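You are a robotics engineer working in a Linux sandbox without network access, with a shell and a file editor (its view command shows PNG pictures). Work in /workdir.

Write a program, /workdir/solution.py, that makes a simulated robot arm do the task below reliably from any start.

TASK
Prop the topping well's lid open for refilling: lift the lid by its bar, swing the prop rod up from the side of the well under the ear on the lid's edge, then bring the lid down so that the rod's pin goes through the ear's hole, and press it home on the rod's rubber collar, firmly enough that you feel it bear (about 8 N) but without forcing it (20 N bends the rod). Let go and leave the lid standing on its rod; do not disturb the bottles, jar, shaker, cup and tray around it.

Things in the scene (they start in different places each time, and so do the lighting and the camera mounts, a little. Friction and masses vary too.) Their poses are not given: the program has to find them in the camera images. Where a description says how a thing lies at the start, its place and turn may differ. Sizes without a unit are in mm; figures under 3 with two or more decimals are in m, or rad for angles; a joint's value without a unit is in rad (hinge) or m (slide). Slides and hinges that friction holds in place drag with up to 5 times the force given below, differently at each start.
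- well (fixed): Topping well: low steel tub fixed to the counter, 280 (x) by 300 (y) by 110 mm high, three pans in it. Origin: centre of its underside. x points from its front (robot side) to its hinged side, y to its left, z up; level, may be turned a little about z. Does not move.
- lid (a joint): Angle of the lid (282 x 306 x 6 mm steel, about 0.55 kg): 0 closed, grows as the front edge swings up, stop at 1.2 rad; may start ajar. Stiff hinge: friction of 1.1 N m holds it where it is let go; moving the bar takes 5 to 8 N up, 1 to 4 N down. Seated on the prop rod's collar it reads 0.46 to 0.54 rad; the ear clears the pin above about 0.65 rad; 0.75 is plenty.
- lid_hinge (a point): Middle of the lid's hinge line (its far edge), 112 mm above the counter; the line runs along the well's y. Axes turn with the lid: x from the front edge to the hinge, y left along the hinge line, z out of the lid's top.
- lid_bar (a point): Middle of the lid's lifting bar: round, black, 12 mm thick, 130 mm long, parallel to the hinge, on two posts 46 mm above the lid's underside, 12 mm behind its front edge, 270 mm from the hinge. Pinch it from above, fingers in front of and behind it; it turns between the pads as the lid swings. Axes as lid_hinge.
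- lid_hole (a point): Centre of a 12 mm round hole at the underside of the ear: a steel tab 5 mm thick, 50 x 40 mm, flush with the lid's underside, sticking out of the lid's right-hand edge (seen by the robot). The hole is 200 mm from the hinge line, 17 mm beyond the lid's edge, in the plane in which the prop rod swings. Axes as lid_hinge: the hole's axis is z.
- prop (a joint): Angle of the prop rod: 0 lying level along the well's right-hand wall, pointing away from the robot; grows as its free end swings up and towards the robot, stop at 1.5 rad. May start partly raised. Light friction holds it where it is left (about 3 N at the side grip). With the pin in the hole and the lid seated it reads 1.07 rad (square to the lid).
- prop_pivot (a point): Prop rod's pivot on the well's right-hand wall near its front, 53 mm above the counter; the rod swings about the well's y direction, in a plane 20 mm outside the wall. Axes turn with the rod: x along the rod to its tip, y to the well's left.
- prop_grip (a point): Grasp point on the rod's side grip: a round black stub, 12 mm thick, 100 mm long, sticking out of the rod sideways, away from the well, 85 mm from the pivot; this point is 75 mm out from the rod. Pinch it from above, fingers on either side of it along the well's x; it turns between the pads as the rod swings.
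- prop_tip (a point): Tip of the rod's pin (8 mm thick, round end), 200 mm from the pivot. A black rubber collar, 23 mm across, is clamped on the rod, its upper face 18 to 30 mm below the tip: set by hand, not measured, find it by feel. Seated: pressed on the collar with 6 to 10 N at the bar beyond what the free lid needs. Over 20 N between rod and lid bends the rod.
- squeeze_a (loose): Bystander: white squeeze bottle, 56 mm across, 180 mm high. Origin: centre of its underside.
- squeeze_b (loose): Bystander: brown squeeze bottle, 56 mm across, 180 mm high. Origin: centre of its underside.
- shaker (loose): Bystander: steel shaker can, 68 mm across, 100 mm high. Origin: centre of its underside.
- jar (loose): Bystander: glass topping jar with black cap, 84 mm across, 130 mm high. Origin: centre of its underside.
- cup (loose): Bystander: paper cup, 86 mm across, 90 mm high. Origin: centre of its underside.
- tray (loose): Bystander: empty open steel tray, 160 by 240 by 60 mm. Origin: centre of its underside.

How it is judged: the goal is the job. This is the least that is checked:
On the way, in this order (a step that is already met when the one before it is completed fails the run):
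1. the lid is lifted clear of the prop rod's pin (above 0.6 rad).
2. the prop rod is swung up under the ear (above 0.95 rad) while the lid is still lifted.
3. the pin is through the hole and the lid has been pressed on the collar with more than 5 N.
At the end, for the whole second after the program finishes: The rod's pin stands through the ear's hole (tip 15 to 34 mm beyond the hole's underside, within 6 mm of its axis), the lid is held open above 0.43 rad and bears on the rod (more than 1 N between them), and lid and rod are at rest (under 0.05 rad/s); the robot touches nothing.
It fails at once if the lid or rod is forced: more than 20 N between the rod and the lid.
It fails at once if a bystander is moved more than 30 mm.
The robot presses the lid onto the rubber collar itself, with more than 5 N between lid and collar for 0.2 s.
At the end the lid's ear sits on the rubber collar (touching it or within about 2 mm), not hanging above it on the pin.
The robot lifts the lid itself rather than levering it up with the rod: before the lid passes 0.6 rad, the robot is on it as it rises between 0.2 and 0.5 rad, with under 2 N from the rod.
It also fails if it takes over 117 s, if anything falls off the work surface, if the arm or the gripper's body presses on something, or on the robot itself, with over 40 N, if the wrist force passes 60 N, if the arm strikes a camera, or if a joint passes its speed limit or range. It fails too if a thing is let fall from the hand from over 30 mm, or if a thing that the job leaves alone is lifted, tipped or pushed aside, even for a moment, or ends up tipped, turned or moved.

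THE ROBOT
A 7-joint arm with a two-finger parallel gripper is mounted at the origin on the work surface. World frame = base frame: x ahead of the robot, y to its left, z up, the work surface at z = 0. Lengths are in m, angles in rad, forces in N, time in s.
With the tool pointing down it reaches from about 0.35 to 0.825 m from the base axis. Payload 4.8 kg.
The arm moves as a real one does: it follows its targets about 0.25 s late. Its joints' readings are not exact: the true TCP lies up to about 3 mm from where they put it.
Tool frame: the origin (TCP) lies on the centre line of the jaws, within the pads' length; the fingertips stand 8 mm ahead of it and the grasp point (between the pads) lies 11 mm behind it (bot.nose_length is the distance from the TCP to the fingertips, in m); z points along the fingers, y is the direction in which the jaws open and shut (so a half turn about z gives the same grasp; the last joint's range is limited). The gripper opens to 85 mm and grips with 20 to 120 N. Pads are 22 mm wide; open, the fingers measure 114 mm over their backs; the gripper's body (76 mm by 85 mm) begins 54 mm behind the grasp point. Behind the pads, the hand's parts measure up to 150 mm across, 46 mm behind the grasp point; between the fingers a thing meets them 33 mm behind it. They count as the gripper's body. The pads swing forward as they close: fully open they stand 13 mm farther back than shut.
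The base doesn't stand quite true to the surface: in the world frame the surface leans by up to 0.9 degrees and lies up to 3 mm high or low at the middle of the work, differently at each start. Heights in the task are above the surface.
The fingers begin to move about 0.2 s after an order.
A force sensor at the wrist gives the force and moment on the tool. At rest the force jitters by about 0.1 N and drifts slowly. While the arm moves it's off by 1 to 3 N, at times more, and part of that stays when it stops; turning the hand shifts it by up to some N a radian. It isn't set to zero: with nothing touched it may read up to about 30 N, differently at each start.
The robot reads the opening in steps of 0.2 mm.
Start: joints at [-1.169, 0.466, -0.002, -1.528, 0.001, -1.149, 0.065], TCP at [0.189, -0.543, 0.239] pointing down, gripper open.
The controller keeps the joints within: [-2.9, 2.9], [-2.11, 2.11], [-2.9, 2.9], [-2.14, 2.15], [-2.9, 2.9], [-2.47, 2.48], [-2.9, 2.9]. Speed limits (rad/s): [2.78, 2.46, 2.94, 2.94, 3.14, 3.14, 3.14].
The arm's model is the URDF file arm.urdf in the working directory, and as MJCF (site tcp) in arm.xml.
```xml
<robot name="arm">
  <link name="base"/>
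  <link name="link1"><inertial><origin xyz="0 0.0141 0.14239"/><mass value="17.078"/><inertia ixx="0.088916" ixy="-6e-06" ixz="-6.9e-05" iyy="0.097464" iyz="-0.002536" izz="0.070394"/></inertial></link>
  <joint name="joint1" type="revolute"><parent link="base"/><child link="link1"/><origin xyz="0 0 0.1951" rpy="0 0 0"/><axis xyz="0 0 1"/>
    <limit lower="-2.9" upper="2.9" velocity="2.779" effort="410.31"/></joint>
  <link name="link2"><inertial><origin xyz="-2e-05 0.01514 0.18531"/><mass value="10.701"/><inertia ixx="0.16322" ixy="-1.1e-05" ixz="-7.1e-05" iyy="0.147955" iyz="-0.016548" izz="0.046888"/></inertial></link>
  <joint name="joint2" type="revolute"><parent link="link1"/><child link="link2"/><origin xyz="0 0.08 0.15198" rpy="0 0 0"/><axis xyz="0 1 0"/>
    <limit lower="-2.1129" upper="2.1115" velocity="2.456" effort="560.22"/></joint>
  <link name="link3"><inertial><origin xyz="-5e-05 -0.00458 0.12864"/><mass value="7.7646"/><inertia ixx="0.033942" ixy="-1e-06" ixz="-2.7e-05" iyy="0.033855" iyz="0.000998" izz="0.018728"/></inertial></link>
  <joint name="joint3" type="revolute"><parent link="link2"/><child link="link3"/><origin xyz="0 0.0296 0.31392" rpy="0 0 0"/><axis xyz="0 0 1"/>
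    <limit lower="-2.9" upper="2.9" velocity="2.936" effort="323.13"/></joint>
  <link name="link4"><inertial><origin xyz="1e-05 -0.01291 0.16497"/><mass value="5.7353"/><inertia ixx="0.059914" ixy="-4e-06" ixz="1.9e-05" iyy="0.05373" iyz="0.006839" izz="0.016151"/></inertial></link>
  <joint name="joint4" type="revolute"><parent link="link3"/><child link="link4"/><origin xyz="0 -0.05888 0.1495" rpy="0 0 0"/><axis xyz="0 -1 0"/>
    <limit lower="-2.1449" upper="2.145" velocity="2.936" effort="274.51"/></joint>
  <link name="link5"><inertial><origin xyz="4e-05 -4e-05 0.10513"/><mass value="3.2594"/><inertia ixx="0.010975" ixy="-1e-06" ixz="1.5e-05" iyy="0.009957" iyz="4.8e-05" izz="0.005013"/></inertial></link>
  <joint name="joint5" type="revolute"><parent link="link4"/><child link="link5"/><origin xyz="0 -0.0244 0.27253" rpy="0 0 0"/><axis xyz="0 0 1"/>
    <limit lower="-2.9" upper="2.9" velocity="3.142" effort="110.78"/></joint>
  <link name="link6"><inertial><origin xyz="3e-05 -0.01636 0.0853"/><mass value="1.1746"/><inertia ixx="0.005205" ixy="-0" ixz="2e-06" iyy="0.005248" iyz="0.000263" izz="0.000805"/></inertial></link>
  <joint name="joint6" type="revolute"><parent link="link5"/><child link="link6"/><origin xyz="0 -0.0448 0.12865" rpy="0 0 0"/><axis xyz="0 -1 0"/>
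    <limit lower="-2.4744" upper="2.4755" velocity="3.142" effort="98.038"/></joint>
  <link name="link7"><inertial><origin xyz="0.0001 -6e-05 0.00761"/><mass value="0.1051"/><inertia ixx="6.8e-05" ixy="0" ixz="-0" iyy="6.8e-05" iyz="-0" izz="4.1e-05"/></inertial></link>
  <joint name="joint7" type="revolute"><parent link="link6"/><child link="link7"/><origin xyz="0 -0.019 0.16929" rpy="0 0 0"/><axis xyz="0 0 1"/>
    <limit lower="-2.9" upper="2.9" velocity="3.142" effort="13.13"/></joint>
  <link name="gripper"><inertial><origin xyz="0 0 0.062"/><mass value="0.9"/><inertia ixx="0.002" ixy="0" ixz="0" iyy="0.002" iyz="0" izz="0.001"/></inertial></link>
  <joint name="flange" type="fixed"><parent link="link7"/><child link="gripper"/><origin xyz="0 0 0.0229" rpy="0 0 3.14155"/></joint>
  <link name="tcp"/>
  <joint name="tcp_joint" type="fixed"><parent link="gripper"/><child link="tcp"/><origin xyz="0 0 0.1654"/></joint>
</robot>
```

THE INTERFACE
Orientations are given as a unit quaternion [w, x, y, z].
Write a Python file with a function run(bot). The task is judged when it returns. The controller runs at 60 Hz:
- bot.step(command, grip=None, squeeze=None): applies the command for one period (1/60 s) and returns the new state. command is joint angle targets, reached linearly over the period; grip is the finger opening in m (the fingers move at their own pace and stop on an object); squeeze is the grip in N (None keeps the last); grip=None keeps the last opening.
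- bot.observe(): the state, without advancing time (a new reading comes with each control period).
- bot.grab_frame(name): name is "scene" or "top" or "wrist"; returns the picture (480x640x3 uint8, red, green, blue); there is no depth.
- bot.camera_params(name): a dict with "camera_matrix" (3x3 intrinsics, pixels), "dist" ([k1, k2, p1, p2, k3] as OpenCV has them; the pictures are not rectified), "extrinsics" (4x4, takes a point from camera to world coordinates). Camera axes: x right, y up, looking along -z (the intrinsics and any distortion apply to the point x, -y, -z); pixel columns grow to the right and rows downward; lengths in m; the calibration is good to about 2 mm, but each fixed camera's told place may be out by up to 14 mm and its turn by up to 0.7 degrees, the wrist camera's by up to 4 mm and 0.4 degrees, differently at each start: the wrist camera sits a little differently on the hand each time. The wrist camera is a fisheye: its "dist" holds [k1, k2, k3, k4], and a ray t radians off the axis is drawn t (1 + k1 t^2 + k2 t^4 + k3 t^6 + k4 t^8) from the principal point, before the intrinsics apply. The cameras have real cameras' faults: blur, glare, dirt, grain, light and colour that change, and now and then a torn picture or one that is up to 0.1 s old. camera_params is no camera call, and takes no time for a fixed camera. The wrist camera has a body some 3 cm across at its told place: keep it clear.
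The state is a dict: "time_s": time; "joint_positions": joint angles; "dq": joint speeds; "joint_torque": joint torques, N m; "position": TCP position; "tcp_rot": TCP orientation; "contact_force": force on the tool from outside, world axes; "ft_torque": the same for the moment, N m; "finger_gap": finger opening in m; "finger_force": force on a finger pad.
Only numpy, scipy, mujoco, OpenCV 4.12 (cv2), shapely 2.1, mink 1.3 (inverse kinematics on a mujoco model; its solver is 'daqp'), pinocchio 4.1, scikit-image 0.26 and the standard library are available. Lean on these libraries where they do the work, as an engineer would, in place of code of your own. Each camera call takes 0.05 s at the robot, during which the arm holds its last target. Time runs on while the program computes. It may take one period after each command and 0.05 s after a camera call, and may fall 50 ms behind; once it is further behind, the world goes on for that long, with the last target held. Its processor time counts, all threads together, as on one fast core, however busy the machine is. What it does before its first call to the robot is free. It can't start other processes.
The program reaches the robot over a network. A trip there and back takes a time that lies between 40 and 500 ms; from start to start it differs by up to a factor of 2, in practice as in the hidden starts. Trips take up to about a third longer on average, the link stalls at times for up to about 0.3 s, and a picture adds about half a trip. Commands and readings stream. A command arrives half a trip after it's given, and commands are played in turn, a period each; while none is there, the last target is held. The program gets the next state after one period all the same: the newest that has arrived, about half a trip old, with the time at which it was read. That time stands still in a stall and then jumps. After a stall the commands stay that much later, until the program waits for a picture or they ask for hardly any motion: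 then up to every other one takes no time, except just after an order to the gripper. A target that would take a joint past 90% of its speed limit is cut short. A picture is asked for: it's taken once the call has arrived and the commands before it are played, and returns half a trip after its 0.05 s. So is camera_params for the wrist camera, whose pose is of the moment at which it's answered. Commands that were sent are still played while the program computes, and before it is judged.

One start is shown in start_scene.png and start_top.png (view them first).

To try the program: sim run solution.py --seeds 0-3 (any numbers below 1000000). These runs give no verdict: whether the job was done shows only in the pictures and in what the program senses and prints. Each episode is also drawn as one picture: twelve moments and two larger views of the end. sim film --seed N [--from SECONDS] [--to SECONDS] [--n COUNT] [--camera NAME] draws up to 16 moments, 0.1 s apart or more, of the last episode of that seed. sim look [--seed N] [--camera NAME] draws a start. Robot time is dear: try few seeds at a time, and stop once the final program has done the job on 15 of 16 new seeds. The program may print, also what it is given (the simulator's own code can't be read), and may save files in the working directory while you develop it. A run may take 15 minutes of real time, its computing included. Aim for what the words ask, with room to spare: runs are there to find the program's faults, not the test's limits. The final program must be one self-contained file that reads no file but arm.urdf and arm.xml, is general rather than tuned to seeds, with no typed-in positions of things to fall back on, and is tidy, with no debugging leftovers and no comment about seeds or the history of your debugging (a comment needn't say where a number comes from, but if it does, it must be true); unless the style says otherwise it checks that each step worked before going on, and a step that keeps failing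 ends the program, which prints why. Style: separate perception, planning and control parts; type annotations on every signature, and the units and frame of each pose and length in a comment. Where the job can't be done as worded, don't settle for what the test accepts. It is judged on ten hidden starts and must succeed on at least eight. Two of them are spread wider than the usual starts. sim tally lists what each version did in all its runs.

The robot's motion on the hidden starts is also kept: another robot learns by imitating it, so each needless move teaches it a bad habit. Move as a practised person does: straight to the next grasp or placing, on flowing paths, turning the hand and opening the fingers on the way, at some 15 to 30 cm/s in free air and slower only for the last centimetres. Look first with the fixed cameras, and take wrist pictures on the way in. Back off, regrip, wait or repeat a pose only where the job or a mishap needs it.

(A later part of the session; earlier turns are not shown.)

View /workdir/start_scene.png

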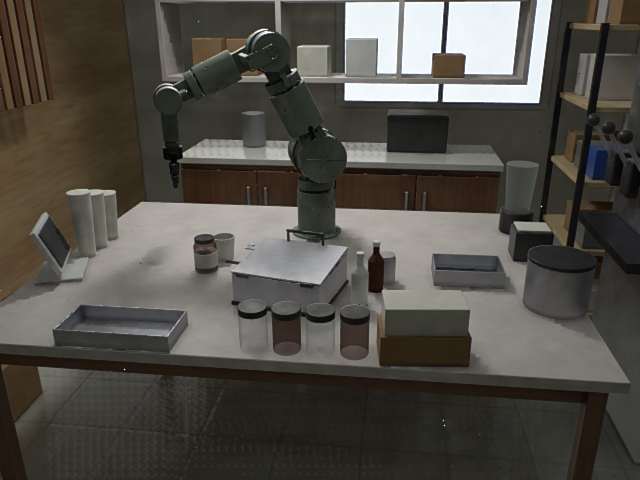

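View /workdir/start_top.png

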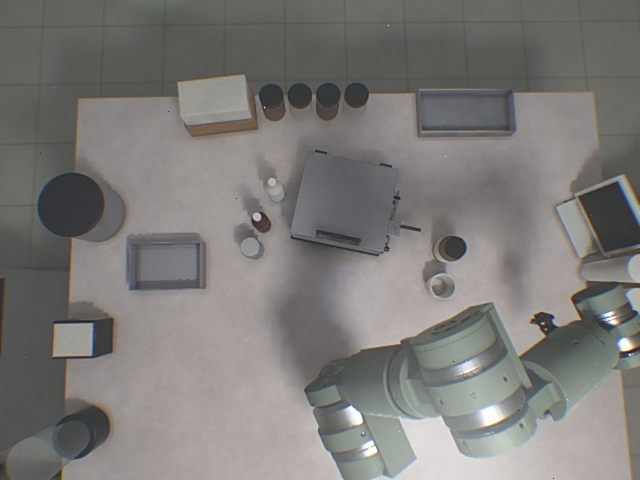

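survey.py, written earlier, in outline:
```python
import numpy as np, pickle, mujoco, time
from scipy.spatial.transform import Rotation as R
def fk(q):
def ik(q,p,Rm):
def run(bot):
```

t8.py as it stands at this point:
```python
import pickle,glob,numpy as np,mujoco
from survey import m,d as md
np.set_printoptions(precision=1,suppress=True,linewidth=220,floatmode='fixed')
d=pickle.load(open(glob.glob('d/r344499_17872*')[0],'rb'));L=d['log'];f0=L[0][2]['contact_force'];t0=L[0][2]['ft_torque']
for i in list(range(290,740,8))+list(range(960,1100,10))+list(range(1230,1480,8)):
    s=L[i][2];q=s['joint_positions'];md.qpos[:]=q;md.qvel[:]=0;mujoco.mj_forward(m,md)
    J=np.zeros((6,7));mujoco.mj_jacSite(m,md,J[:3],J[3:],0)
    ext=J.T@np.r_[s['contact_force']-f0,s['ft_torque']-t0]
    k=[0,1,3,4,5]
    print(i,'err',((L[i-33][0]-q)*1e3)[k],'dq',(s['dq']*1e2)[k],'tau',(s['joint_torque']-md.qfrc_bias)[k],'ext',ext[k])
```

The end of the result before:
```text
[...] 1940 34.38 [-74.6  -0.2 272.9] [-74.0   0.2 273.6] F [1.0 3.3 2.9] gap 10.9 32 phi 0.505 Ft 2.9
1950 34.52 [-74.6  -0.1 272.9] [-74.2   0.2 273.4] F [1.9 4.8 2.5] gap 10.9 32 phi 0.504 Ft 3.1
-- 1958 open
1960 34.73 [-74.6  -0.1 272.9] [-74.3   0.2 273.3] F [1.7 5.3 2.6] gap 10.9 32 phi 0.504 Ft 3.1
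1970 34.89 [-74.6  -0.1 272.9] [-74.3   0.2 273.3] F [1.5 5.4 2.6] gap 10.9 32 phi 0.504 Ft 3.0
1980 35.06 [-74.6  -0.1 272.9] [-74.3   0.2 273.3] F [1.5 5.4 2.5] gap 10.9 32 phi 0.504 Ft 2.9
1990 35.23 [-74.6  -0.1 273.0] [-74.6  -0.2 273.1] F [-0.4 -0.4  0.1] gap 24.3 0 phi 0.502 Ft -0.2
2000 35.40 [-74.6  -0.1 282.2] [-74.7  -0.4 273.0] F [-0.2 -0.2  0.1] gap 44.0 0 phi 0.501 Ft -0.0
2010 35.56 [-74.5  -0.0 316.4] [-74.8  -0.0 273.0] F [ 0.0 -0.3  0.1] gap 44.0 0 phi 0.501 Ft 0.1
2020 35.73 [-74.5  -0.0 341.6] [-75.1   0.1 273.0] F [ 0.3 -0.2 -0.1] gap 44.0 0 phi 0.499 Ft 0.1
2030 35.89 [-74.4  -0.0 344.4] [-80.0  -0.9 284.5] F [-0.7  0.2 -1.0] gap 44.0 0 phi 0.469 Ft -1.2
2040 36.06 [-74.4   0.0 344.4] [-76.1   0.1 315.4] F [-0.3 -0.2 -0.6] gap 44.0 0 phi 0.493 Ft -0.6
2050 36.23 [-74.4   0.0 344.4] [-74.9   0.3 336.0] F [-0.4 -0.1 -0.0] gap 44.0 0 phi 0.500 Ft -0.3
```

```bash
cd /workdir; cat > t8.py <<'E'
import pickle,glob,numpy as np,mujoco,sys
from survey import m,d as md
from scipy.signal import lsim
np.set_printoptions(precision=1,suppress=True,linewidth=220,floatmode='fixed')
d=pickle.load(open(glob.glob('d/r344499_18355*')[0],'rb'));L=d['log'];f0=L[1340][2]['contact_force'];t0=L[1340][2]['ft_torque']
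a,b=1215,1990
Q=np.array([x[0] for x in L[a:b]]);t=np.array([x[2]['time_s'] for x in L[a:b]]);tc=np.arange(len(Q))/60;t=t-np.median(t-tc)
Qf=np.array([lsim(([1],[1/64,.25,1]),Q[:,j]-Q[0,j],tc)[1]+Q[0,j] for j in range(7)]).T
M=np.array([x[2]['joint_positions'] for x in L[a:b]])
ref=lambda dl:np.array([np.interp(t-dl,tc,Qf[:,j]) for j in range(7)]).T
dl=min(np.arange(0,.5,.005),key=lambda x:np.abs(ref(x)-M)[20:100].mean());print(dl);E=ref(dl)-M
for i in range(1330,1980,6):
    s=L[i][2];q=s['joint_positions'];md.qpos[:]=q;md.qvel[:]=0;mujoco.mj_forward(m,md)
    k=[0,1,3,5]
    print(i,'err',(E[i-a]*1e3)[k],'dq',((M[i-a+2]-M[i-a-2])*15e2)[k],'tau',(s['joint_torque']-md.qfrc_bias)[k],'F',(s['contact_force']-f0),round(np.linalg.norm(s['contact_force']-f0),1))
E
python t8.py
```

```text
0.255
1330 err [ 0.4  2.0 -0.5  0.1] dq [ 0.4  0.6 -0.7  0.6] tau [ 20.3  37.9 -22.1   5.8] F [-0.1  0.5 -0.3] 0.6
1336 err [ 0.3  1.3 -0.3  0.1] dq [ 0.2  0.8 -0.3  0.3] tau [ 20.4  33.5 -22.2   5.8] F [ 0.1 -0.1 -0.4] 0.4
1342 err [ 0.2  0.6 -0.3  0.1] dq [ 0.3  1.5 -0.4  0.4] tau [ 20.5  30.4 -22.3   5.8] F [-0.0  0.5 -0.7] 0.9
1348 err [ 0.1 -0.2 -0.2  0.1] dq [ 0.1  0.3 -0.1  0.1] tau [ 20.6  28.9 -22.4   5.8] F [ 0.3  0.6 -0.6] 0.9
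1354 err [ 0.1 -0.7 -0.2 -4.0] dq [ 0.0  0.4 -0.1  0.5] tau [ 21.1  24.9 -22.7   0.3] F [ 10.5   1.3 -11.7] 15.8
1360 err [ 0.1 -0.8 -0.2 -3.9] dq [ 0.0  0.0  0.0 -0.0] tau [ 21.1  26.3 -22.8   0.3] F [ 7.7  0.9 -6.7] 10.2
1366 err [ 0.1 -0.8 -0.2 -3.9] dq [-0.0 -0.0 -0.0 -0.0] tau [ 21.1  26.4 -22.8   0.3] F [ 7.5  0.7 -6.8] 10.2
1372 err [ 0.1 -0.8 -0.3 -3.9] dq [-0.0  0.0 -0.0  0.0] tau [ 21.1  26.3 -23.3   0.4] F [ 7.1  0.7 -6.4] 9.6
1378 err [ 0.1 -0.9 -0.6 -3.6] dq [ 0.0 -0.0 -0.0  0.0] tau [ 21.4  24.6 -26.2   1.0] F [ 7.3  0.4 -6.4] 9.7
1384 err [ 0.3 -1.7 -1.0 -1.5] dq [ 0.3 -0.1 -5.4  0.8] tau [ 23.4   9.1 -28.8   5.1] F [ 4.1  6.9 -3.2] 8.7
1390 err [-0.2 -3.3 -0.6  1.0] dq [ 0.9 -0.1 -6.8  1.2] tau [ 18.0 -17.6 -31.1   9.3] F [-11.0   2.6  16.3] 19.8
1396 err [-0.6 -5.4  0.2  4.3] dq [  1.1  -2.1 -13.2   5.2] tau [ 17.3 -34.2 -31.2  14.4] F [-22.8  -2.4  31.3] 38.8
1402 err [-0.7 -6.1  1.3  5.4] dq [  1.1  -4.4 -13.4   8.8] tau [ 17.4 -24.8 -27.1  15.1] F [-25.9  -1.1  32.9] 41.9
1408 err [-0.8 -5.2  2.3  4.2] dq [  0.9  -4.7 -12.0   9.0] tau [ 17.2 -12.2 -23.2  13.4] F [-21.2  -1.6  26.5] 34.0
1414 err [-0.8 -4.5  2.9  3.2] dq [ 0.5 -2.7 -6.7  5.2] tau [ 17.5  -8.0 -20.6  11.9] F [-18.0  -0.9  23.2] 29.4
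1420 err [-0.6 -4.5  2.5  2.2] dq [ 0.5 -2.5 -6.3  4.8] tau [ 18.7 -14.5 -21.4  10.1] F [-12.7  -1.1  17.7] 21.8
1426 err [-0.4 -5.3  1.6  1.9] dq [ 0.2 -1.1 -2.3  1.9] tau [ 19.6 -21.8 -22.9   9.1] F [-9.6 -1.4 14.7] 17.6
1432 err [-0.2 -6.1  0.8  1.1] dq [ 0.1 -0.9 -1.1  1.2] tau [ 20.8 -26.4 -23.5   7.3] F [-3.8 -1.4  8.9] 9.8
1438 err [-0.0 -6.6  0.4  0.1] dq [ 0.0 -0.5 -0.5  0.6] tau [ 21.8 -28.6 -23.5   5.8] F [ 0.4 -1.6  2.3] 2.8
1444 err [ 0.1 -6.9  0.4 -1.1] dq [ 0.0 -1.0 -1.0  1.0] tau [ 22.8 -42.9 -22.4   3.8] F [  6.8  -1.2 -10.2] 12.3
1450 err [ 0.3 -6.6  0.7 -2.8] dq [ 0.0 -1.5 -1.1  1.7] tau [ 23.7 -40.8 -20.3   1.3] F [ 14.4  -0.1 -22.9] 27.1
1456 err [ 0.6 -6.5  0.5 -5.1] dq [ 0.1 -2.0 -2.6  3.1] tau [ 25.3 -45.2 -22.4  -1.5] F [ 24.0   0.7 -29.1] 37.7
1462 err [ 0.8 -6.6  0.1 -6.0] dq [ 0.1 -0.8 -1.2  1.5] tau [ 25.9 -45.1 -24.6  -2.4] F [ 26.7   0.1 -26.6] 37.7
1468 err [ 0.9 -6.6 -0.4 -6.6] dq [ 0.1 -0.9 -1.7  1.6] tau [ 26.4 -43.2 -25.9  -3.1] F [ 29.3   0.3 -27.0] 39.8
1474 err [ 0.9 -6.4 -0.5 -6.7] dq [ 0.2 -0.7 -2.6  1.7] tau [ 26.0 -41.4 -25.6  -2.9] F [ 28.0   0.8 -26.0] 38.2
1480 err [ 0.8 -6.2 -0.2 -6.2] dq [ 0.1 -0.1 -1.6  0.8] tau [ 24.9 -38.8 -24.4  -2.1] F [ 24.8   1.2 -22.6] 33.6
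1486 err [ 0.7 -5.9 -0.0 -5.5] dq [ 0.0  0.0 -0.2  0.1] tau [ 24.0 -33.4 -24.0  -1.1] F [ 21.6   1.1 -19.2] 28.9
1492 err [ 0.7 -5.9 -0.0 -5.5] dq [ 0.0 -0.0 -0.7  0.7] tau [ 24.0 -33.4 -24.0  -1.1] F [ 21.6   1.1 -19.2] 28.9
1498 err [ 0.3 -3.9 -0.1 -3.6] dq [-0.0 -0.0 -0.0  0.2] tau [ 20.8 -12.3 -23.2   1.3] F [ 14.9  -0.3 -14.1] 20.5
1504 err [ 0.0 -2.7  0.1 -2.8] dq [ 0.0 -0.0 -0.0  0.0] tau [ 19.8  -5.5 -22.2   2.1] F [ 12.2  -0.9 -13.5] 18.2
1510 err [-0.3 -1.0  0.5 -1.6] dq [ 0.0 -0.0 -0.0  0.2] tau [ 18.1   5.3 -20.6   3.2] F [  9.5  -2.2 -12.3] 15.7
1516 err [-0.5 -0.4  0.5 -1.0] dq [-0.0 -0.0 -0.0  0.1] tau [ 17.4  10.4 -20.3   3.8] F [  7.5  -2.8 -12.0] 14.4
1522 err [-0.6  0.3  0.1 -0.1] dq [ 0.0  0.0 -0.0  0.2] tau [ 16.8  14.7 -21.8   4.8] F [  4.9  -3.5 -10.9] 12.5
1528 err [-0.7  0.8 -0.7  1.0] dq [ 0.0 -0.1 -1.3  1.1] tau [ 16.5  17.4 -22.9   5.8] F [ 2.3 -4.1 -1.5] 4.9
1534 err [-0.7  1.1 -0.8  1.8] dq [ 0.0 -0.0 -1.0  0.5] tau [ 15.0  21.5 -24.0   7.5] F [-3.4 -3.3  7.9] 9.2
1540 err [-0.8  1.3 -0.7  2.6] dq [ 0.0 -0.0 -1.3  0.6] tau [ 14.8  22.6 -23.5   8.7] F [-7.9 -1.5 11.5] 14.0
1546 err [-0.9  1.5 -0.6  3.5] dq [ 0.0 -0.0 -0.9  0.4] tau [ 14.5  23.4 -23.3   9.9] F [-12.2   0.7  15.8] 20.0
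1552 err [-0.9  1.5 -0.4  3.9] dq [ 0.0 -0.0 -1.1  0.5] tau [ 14.4  23.5 -23.3  10.5] F [-15.0   1.8  17.9] 23.5
1558 err [-1.0  1.5 -0.2  4.2] dq [ 0.0 -0.0 -0.6  0.2] tau [ 14.2  22.4 -22.9  11.1] F [-17.3   3.4  20.2] 26.8
1564 err [-1.0  1.4 -0.0  4.3] dq [ 0.0 -0.0 -0.7  0.2] tau [ 14.3  20.3 -23.0  11.3] F [-18.4   4.5  21.0] 28.3
1570 err [-1.0  1.0 -0.0  4.3] dq [ 0.0  0.0 -0.4  0.1] tau [ 15.0  14.3 -23.5  11.2] F [-18.5   5.7  21.0] 28.5
1576 err [-0.8  0.4 -0.0  4.1] dq [-0.1  0.0 -0.5  0.0] tau [ 16.0   8.5 -23.7  11.0] F [-17.0   3.7  19.9] 26.5
1582 err [-0.6 -0.5 -0.1  3.9] dq [ 0.0  0.0 -0.8  0.1] tau [ 17.5   0.5 -23.7  10.8] F [-14.9   3.4  17.1] 22.9
1588 err [-0.5 -1.0 -0.2  3.9] dq [ 0.0 -0.0 -1.2  0.5] tau [ 18.5  -4.7 -24.0  10.8] F [-13.4   5.1  16.4] 21.8
1594 err [-0.3 -2.7 -0.2  3.4] dq [ 0.6  0.0 -1.5  0.1] tau [ 16.6 -18.8 -24.1  10.2] F [-12.5   4.1  15.0] 20.0
1600 err [-0.4 -3.5 -0.1  2.9] dq [ 0.2  0.0 -1.1  0.2] tau [ 17.9 -26.1 -23.6   9.5] F [-12.0   0.1  15.4] 19.6
1606 err [-0.2 -4.6  0.0  2.2] dq [ 0.2 -0.8 -1.1  1.3] tau [ 19.5 -29.7 -23.3   8.2] F [-8.2 -0.2 12.0] 14.5
1612 err [ 0.0 -4.8  0.2  0.7] dq [ 0.0 -0.5 -0.5  0.6] tau [ 21.0 -30.0 -22.3   6.4] F [-1.4 -0.8  0.5] 1.7
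1618 err [ 0.2 -4.9  0.4 -0.3] dq [ 0.1 -1.7 -1.5  1.9] tau [ 21.9 -38.4 -21.2   5.2] F [ 2.3 -0.9 -6.9] 7.3
1624 err [ 0.5 -4.2  0.7 -2.6] dq [-0.0 -1.6 -0.6  1.6] tau [ 24.1 -39.4 -20.4   1.7] F [ 13.6  -1.5 -20.9] 25.0
1630 err [ 0.7 -3.8  0.5 -4.1] dq [-0.0 -0.9 -0.6  1.0] tau [ 25.3 -39.9 -21.3  -0.0] F [ 19.3  -1.7 -27.3] 33.4
1636 err [ 0.9 -3.9  0.2 -4.9] dq [ 0.0 -0.4 -0.7  0.9] tau [ 26.3 -44.0 -22.1  -1.0] F [ 22.5  -1.5 -27.8] 35.8
1642 err [ 1.1 -4.1 -0.2 -5.2] dq [ 0.0 -0.6 -0.9  1.2] tau [ 27.1 -44.2 -24.3  -1.3] F [ 23.5  -0.5 -24.1] 33.7
1648 err [ 1.2 -3.9 -0.7 -5.4] dq [ 0.0 -0.6 -1.1  1.3] tau [ 27.4 -40.1 -25.8  -1.5] F [ 23.8  -0.3 -20.3] 31.3
1654 err [ 1.2 -3.5 -0.7 -5.3] dq [ 0.0 -0.2 -1.2  0.8] tau [ 26.9 -36.0 -25.4  -1.1] F [ 22.2   0.6 -18.6] 28.9
1660 err [ 1.1 -3.2 -0.5 -4.8] dq [ 0.0 -0.0 -0.4  0.2] tau [ 26.2 -32.8 -24.7  -0.4] F [ 19.6   1.4 -16.4] 25.6
1666 err [ 0.9 -2.1 -0.4 -3.8] dq [ 0.0 -0.0 -0.3  0.4] tau [ 24.1 -21.2 -24.4   1.0] F [ 15.1   1.0 -11.8] 19.2
1672 err [ 0.7 -1.3 -0.3 -3.2] dq [ 0.0 -0.0 -0.0  0.1] tau [ 22.8 -13.4 -23.7   1.9] F [ 12.7   0.3 -10.8] 16.7
1678 err [ 0.4 -0.2 -0.1 -2.4] dq [ 0.0 -0.0 -0.0  0.1] tau [ 21.3  -4.6 -22.3   2.7] F [10.1 -0.3 -9.9] 14.2
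1684 err [ 0.1  1.1  0.4 -1.7] dq [-0.0  0.0 -0.0  0.1] tau [ 19.7   5.3 -20.4   3.6] F [ 7.7 -1.3 -9.1] 12.0
1690 err [-0.1  2.1  0.7 -1.2] dq [-0.0  0.0 -0.0  0.1] tau [ 18.7  12.1 -19.0   4.2] F [ 5.7 -1.9 -8.6] 10.5
1696 err [-0.2  2.8  0.9 -0.6] dq [-0.0 -0.0 -0.0  0.1] tau [ 17.9  17.3 -18.6   4.9] F [ 3.8 -2.6 -8.0] 9.3
1702 err [-0.4  3.5  0.7  0.1] dq [ 0.0 -0.0 -0.0  0.1] tau [ 16.9  28.3 -19.0   5.7] F [ 1.6 -3.3 -7.4] 8.2
1708 err [-0.4  3.8  0.3  0.8] dq [0.0 0.5 0.1 0.0] tau [ 15.8  37.9 -20.3   6.8] F [-1.3 -4.4 -3.9] 6.1
1714 err [-0.5  3.4 -0.5  2.0] dq [ 0.0  0.3 -0.0 -0.1] tau [ 15.1  36.4 -23.3   8.5] F [-11.0  -5.8  15.4] 19.8
1720 err [-0.5  3.3 -1.0  2.7] dq [ 0.0  0.1 -0.1 -0.0] tau [ 15.0  38.1 -25.6   9.4] F [-15.8  -6.4  19.8] 26.2
1726 err [-0.6  3.3 -0.9  3.8] dq [ 0.0  0.0 -1.5  0.2] tau [ 14.9  38.8 -22.3  11.0] F [-12.8  -2.8  16.1] 20.8
1732 err [-0.6  3.3 -0.5  3.8] dq [ 0.0 -0.0 -0.9  0.4] tau [ 14.8  38.2 -21.9  11.1] F [-15.1  -1.3  18.5] 24.0
1738 err [-0.6  3.2 -0.4  4.0] dq [ 0.0  0.0 -0.5  0.2] tau [ 14.8  35.2 -22.4  11.2] F [-16.4   0.1  18.9] 25.0
1744 err [-0.6  2.8 -0.5  4.0] dq [ 0.0 -0.0 -0.3  0.1] tau [ 15.0  29.8 -22.8  11.1] F [-16.3   1.1  18.7] 24.9
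1750 err [-0.6  2.1 -0.6  3.7] dq [ 0.0  0.0 -0.5  0.1] tau [ 15.6  22.1 -23.0  10.6] F [-15.7   2.6  17.7] 23.8
1756 err [-0.5  1.3 -0.6  3.3] dq [ 0.0  0.0 -0.4  0.0] tau [ 16.2  15.7 -23.2  10.1] F [-14.8   3.9  16.5] 22.5
1762 err [-0.4  0.6 -0.7  3.0] dq [ 0.0  0.0 -0.4  0.0] tau [ 17.2   8.7 -23.5   9.5] F [-13.4   5.0  15.6] 21.1
1768 err [-0.3 -0.5 -0.8  2.5] dq [ 0.0  0.0 -0.5  0.0] tau [ 18.6  -0.4 -24.1   8.9] F [-12.0   6.8  13.5] 19.3
1774 err [-0.1 -1.6 -1.2  2.3] dq [ 0.3 -0.0 -1.0  0.6] tau [ 17.8 -12.1 -26.3   8.4] F [-11.5   7.5  12.7] 18.7
1780 err [-0.2 -3.4 -1.7  2.7] dq [ 0.7 -0.1 -4.9  2.1] tau [ 17.6 -29.3 -27.3   9.3] F [-12.3   2.4  14.9] 19.4
1786 err [-0.1 -5.0 -2.2  3.1] dq [ 0.7 -1.7 -7.0  4.8] tau [ 18.6 -35.7 -29.0   9.6] F [-12.0   2.6  14.9] 19.3
1792 err [ 0.0 -5.5 -2.5  2.7] dq [ 0.9 -3.0 -9.7  7.6] tau [ 19.4 -34.4 -29.9   8.9] F [-9.1  1.5 12.6] 15.6
1798 err [ 0.2 -5.2 -2.0  0.7] dq [  0.9  -3.5 -11.0   8.9] tau [ 20.9 -29.0 -28.4   6.6] F [-2.9 -0.2  6.2] 6.8
1804 err [ 0.3 -4.7 -0.6 -1.5] dq [  1.2  -4.6 -14.2  11.1] tau [ 21.6 -28.6 -25.2   4.3] F [ 4.5 -0.2  0.0] 4.5
1810 err [ 0.4 -3.7  1.0 -3.9] dq [ 0.5 -2.7 -6.3  5.6] tau [ 22.6 -27.0 -22.2   1.4] F [13.7 -0.5 -8.7] 16.3
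1816 err [ 0.6 -3.2  1.0 -5.2] dq [ 0.3 -1.6 -3.5  3.3] tau [ 24.4 -27.7 -24.0  -0.2] F [ 19.3  -0.8 -12.9] 23.2
1822 err [ 0.8 -3.5  0.2 -5.5] dq [ 0.1 -0.6 -1.6  1.4] tau [ 25.2 -32.4 -25.9  -0.8] F [ 21.7  -0.5 -15.1] 26.5
1828 err [ 1.0 -3.9 -0.4 -5.4] dq [ 0.1 -0.2 -1.1  0.8] tau [ 25.3 -35.3 -26.2  -0.9] F [ 22.0  -0.8 -14.7] 26.4
1834 err [ 1.0 -4.3 -0.8 -5.2] dq [ 0.0 -0.0 -0.4  0.3] tau [ 25.1 -34.8 -26.6  -0.7] F [ 21.1  -0.6 -14.3] 25.5
1840 err [ 1.0 -4.3 -1.0 -4.9] dq [ 0.0 -0.0 -0.6  0.4] tau [ 25.0 -33.7 -27.9  -0.1] F [ 19.0  -0.5 -12.5] 22.7
1846 err [ 0.9 -4.3 -0.9 -4.2] dq [ 0.3 -0.0 -3.5  2.2] tau [ 23.9 -33.1 -27.9   1.3] F [14.4  0.1 -8.5] 16.8
1852 err [ 0.8 -4.2 -0.7 -3.8] dq [ 0.2 -0.0 -1.9  1.2] tau [ 23.1 -32.2 -26.9   2.0] F [12.2  0.8 -6.1] 13.6
1858 err [ 0.5 -3.9 -0.0 -2.6] dq [ 0.3 -0.0 -3.8  2.5] tau [ 21.2 -27.5 -24.6   3.5] F [ 6.1  1.4 -1.7] 6.5
1864 err [ 0.4 -3.4  0.1 -1.8] dq [ 0.1 -0.0 -1.4  1.0] tau [ 20.5 -24.8 -24.1   4.4] F [2.6 2.0 0.9] 3.4
1870 err [ 0.2 -2.9  0.1 -1.0] dq [ 0.0 -0.0 -0.7  0.5] tau [ 20.0 -28.9 -24.0   4.9] F [1.1 2.4 2.5] 3.6
1876 err [ 0.0 -2.3  0.1 -0.2] dq [ 0.0 -0.0 -0.4  0.3] tau [ 19.5 -33.1 -23.9   5.6] F [-1.2  2.3  4.5] 5.2
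1882 err [-0.0 -2.0  0.1  0.1] dq [ 0.0 -0.0 -0.0  0.1] tau [ 19.2 -34.2 -23.8   5.9] F [-2.1  2.2  5.1] 5.9
1888 err [-0.1 -1.0  0.5  0.0] dq [-0.0 -0.8 -0.9  1.1] tau [ 18.6 -30.8 -21.1   5.7] F [-1.3  2.0 -3.8] 4.5
1894 err [-0.2 -0.4  0.8 -0.2] dq [-0.0 -0.1 -0.0  0.1] tau [ 18.0 -32.0 -19.8   5.5] F [-0.7  1.7 -6.4] 6.6
1900 err [-0.2 -0.4  0.7 -0.1] dq [-0.0 -0.0  0.0  0.0] tau [ 17.7 -33.0 -19.1   5.5] F [-0.7  1.9 -6.7] 7.0
1906 err [-0.2 -0.3  0.7 -0.0] dq [ 0.0 -0.0 -0.0  0.0] tau [ 17.4 -34.7 -18.6   5.6] F [-0.8  1.6 -6.4] 6.7
1912 err [-0.2 -0.4  0.4  0.2] dq [-0.0 -0.0 -0.0  0.1] tau [ 17.5 -37.3 -20.6   6.1] F [-2.2  1.4 -5.1] 5.7
1918 err [-0.0 -0.3 -0.4  0.3] dq [ 0.0 -0.8 -1.3  1.7] tau [ 18.3 -35.3 -23.0   6.6] F [-3.3  1.0  0.7] 3.5
1924 err [ 0.1  0.5 -0.1 -0.5] dq [ 0.0 -0.9 -1.1  1.4] tau [ 19.0 -27.0 -23.3   5.8] F [-1.4  1.8  2.1] 3.1
1930 err [ 0.1  1.0 -0.0 -1.0] dq [ 0.0 -0.4 -0.8  0.9] tau [ 19.6 -24.3 -23.9   5.0] F [0.2 2.6 2.8] 3.9
1936 err [ 0.2  1.0 -0.2 -0.9] dq [ 0.0  0.0 -0.6  0.3] tau [ 20.3 -24.0 -24.7   5.0] F [0.5 3.5 2.6] 4.4
1942 err [ 0.2  0.9 -0.1 -0.7] dq [ 0.0  0.0 -0.6  0.3] tau [ 21.1 -21.5 -24.6   4.7] F [0.7 4.9 2.0] 5.3
1948 err [ 0.3  0.8 -0.1 -0.7] dq [ 0.0 -0.0 -0.2  0.1] tau [ 21.6 -20.2 -24.7   4.5] F [0.9 5.5 2.1] 6.0
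1954 err [ 0.3  0.8 -0.2 -0.6] dq [ 0.0 -0.0 -0.1  0.1] tau [ 21.7 -20.2 -24.9   4.5] F [0.3 6.2 2.6] 6.7
1960 err [ 0.3  0.7 -0.2 -0.5] dq [ 0.0 -0.0 -0.0  0.0] tau [ 21.8 -20.4 -24.9   4.5] F [0.7 6.1 2.2] 6.5
1966 err [ 0.3  0.7 -0.2 -0.5] dq [ 0.0 -0.0 -0.0  0.0] tau [ 21.9 -20.4 -24.9   4.5] F [0.5 6.0 2.2] 6.4
1972 err [ 0.4  0.7 -0.3 -0.5] dq [ 0.0  0.0 -0.0  0.0] tau [ 22.1 -20.4 -24.9   4.5] F [0.5 6.1 2.3] 6.5
1978 err [ 0.4  0.7 -0.3 -0.5] dq [ 0.0 -0.0  0.0 -0.0] tau [ 22.4 -20.5 -24.9   4.5] F [0.4 6.2 2.2] 6.6
```

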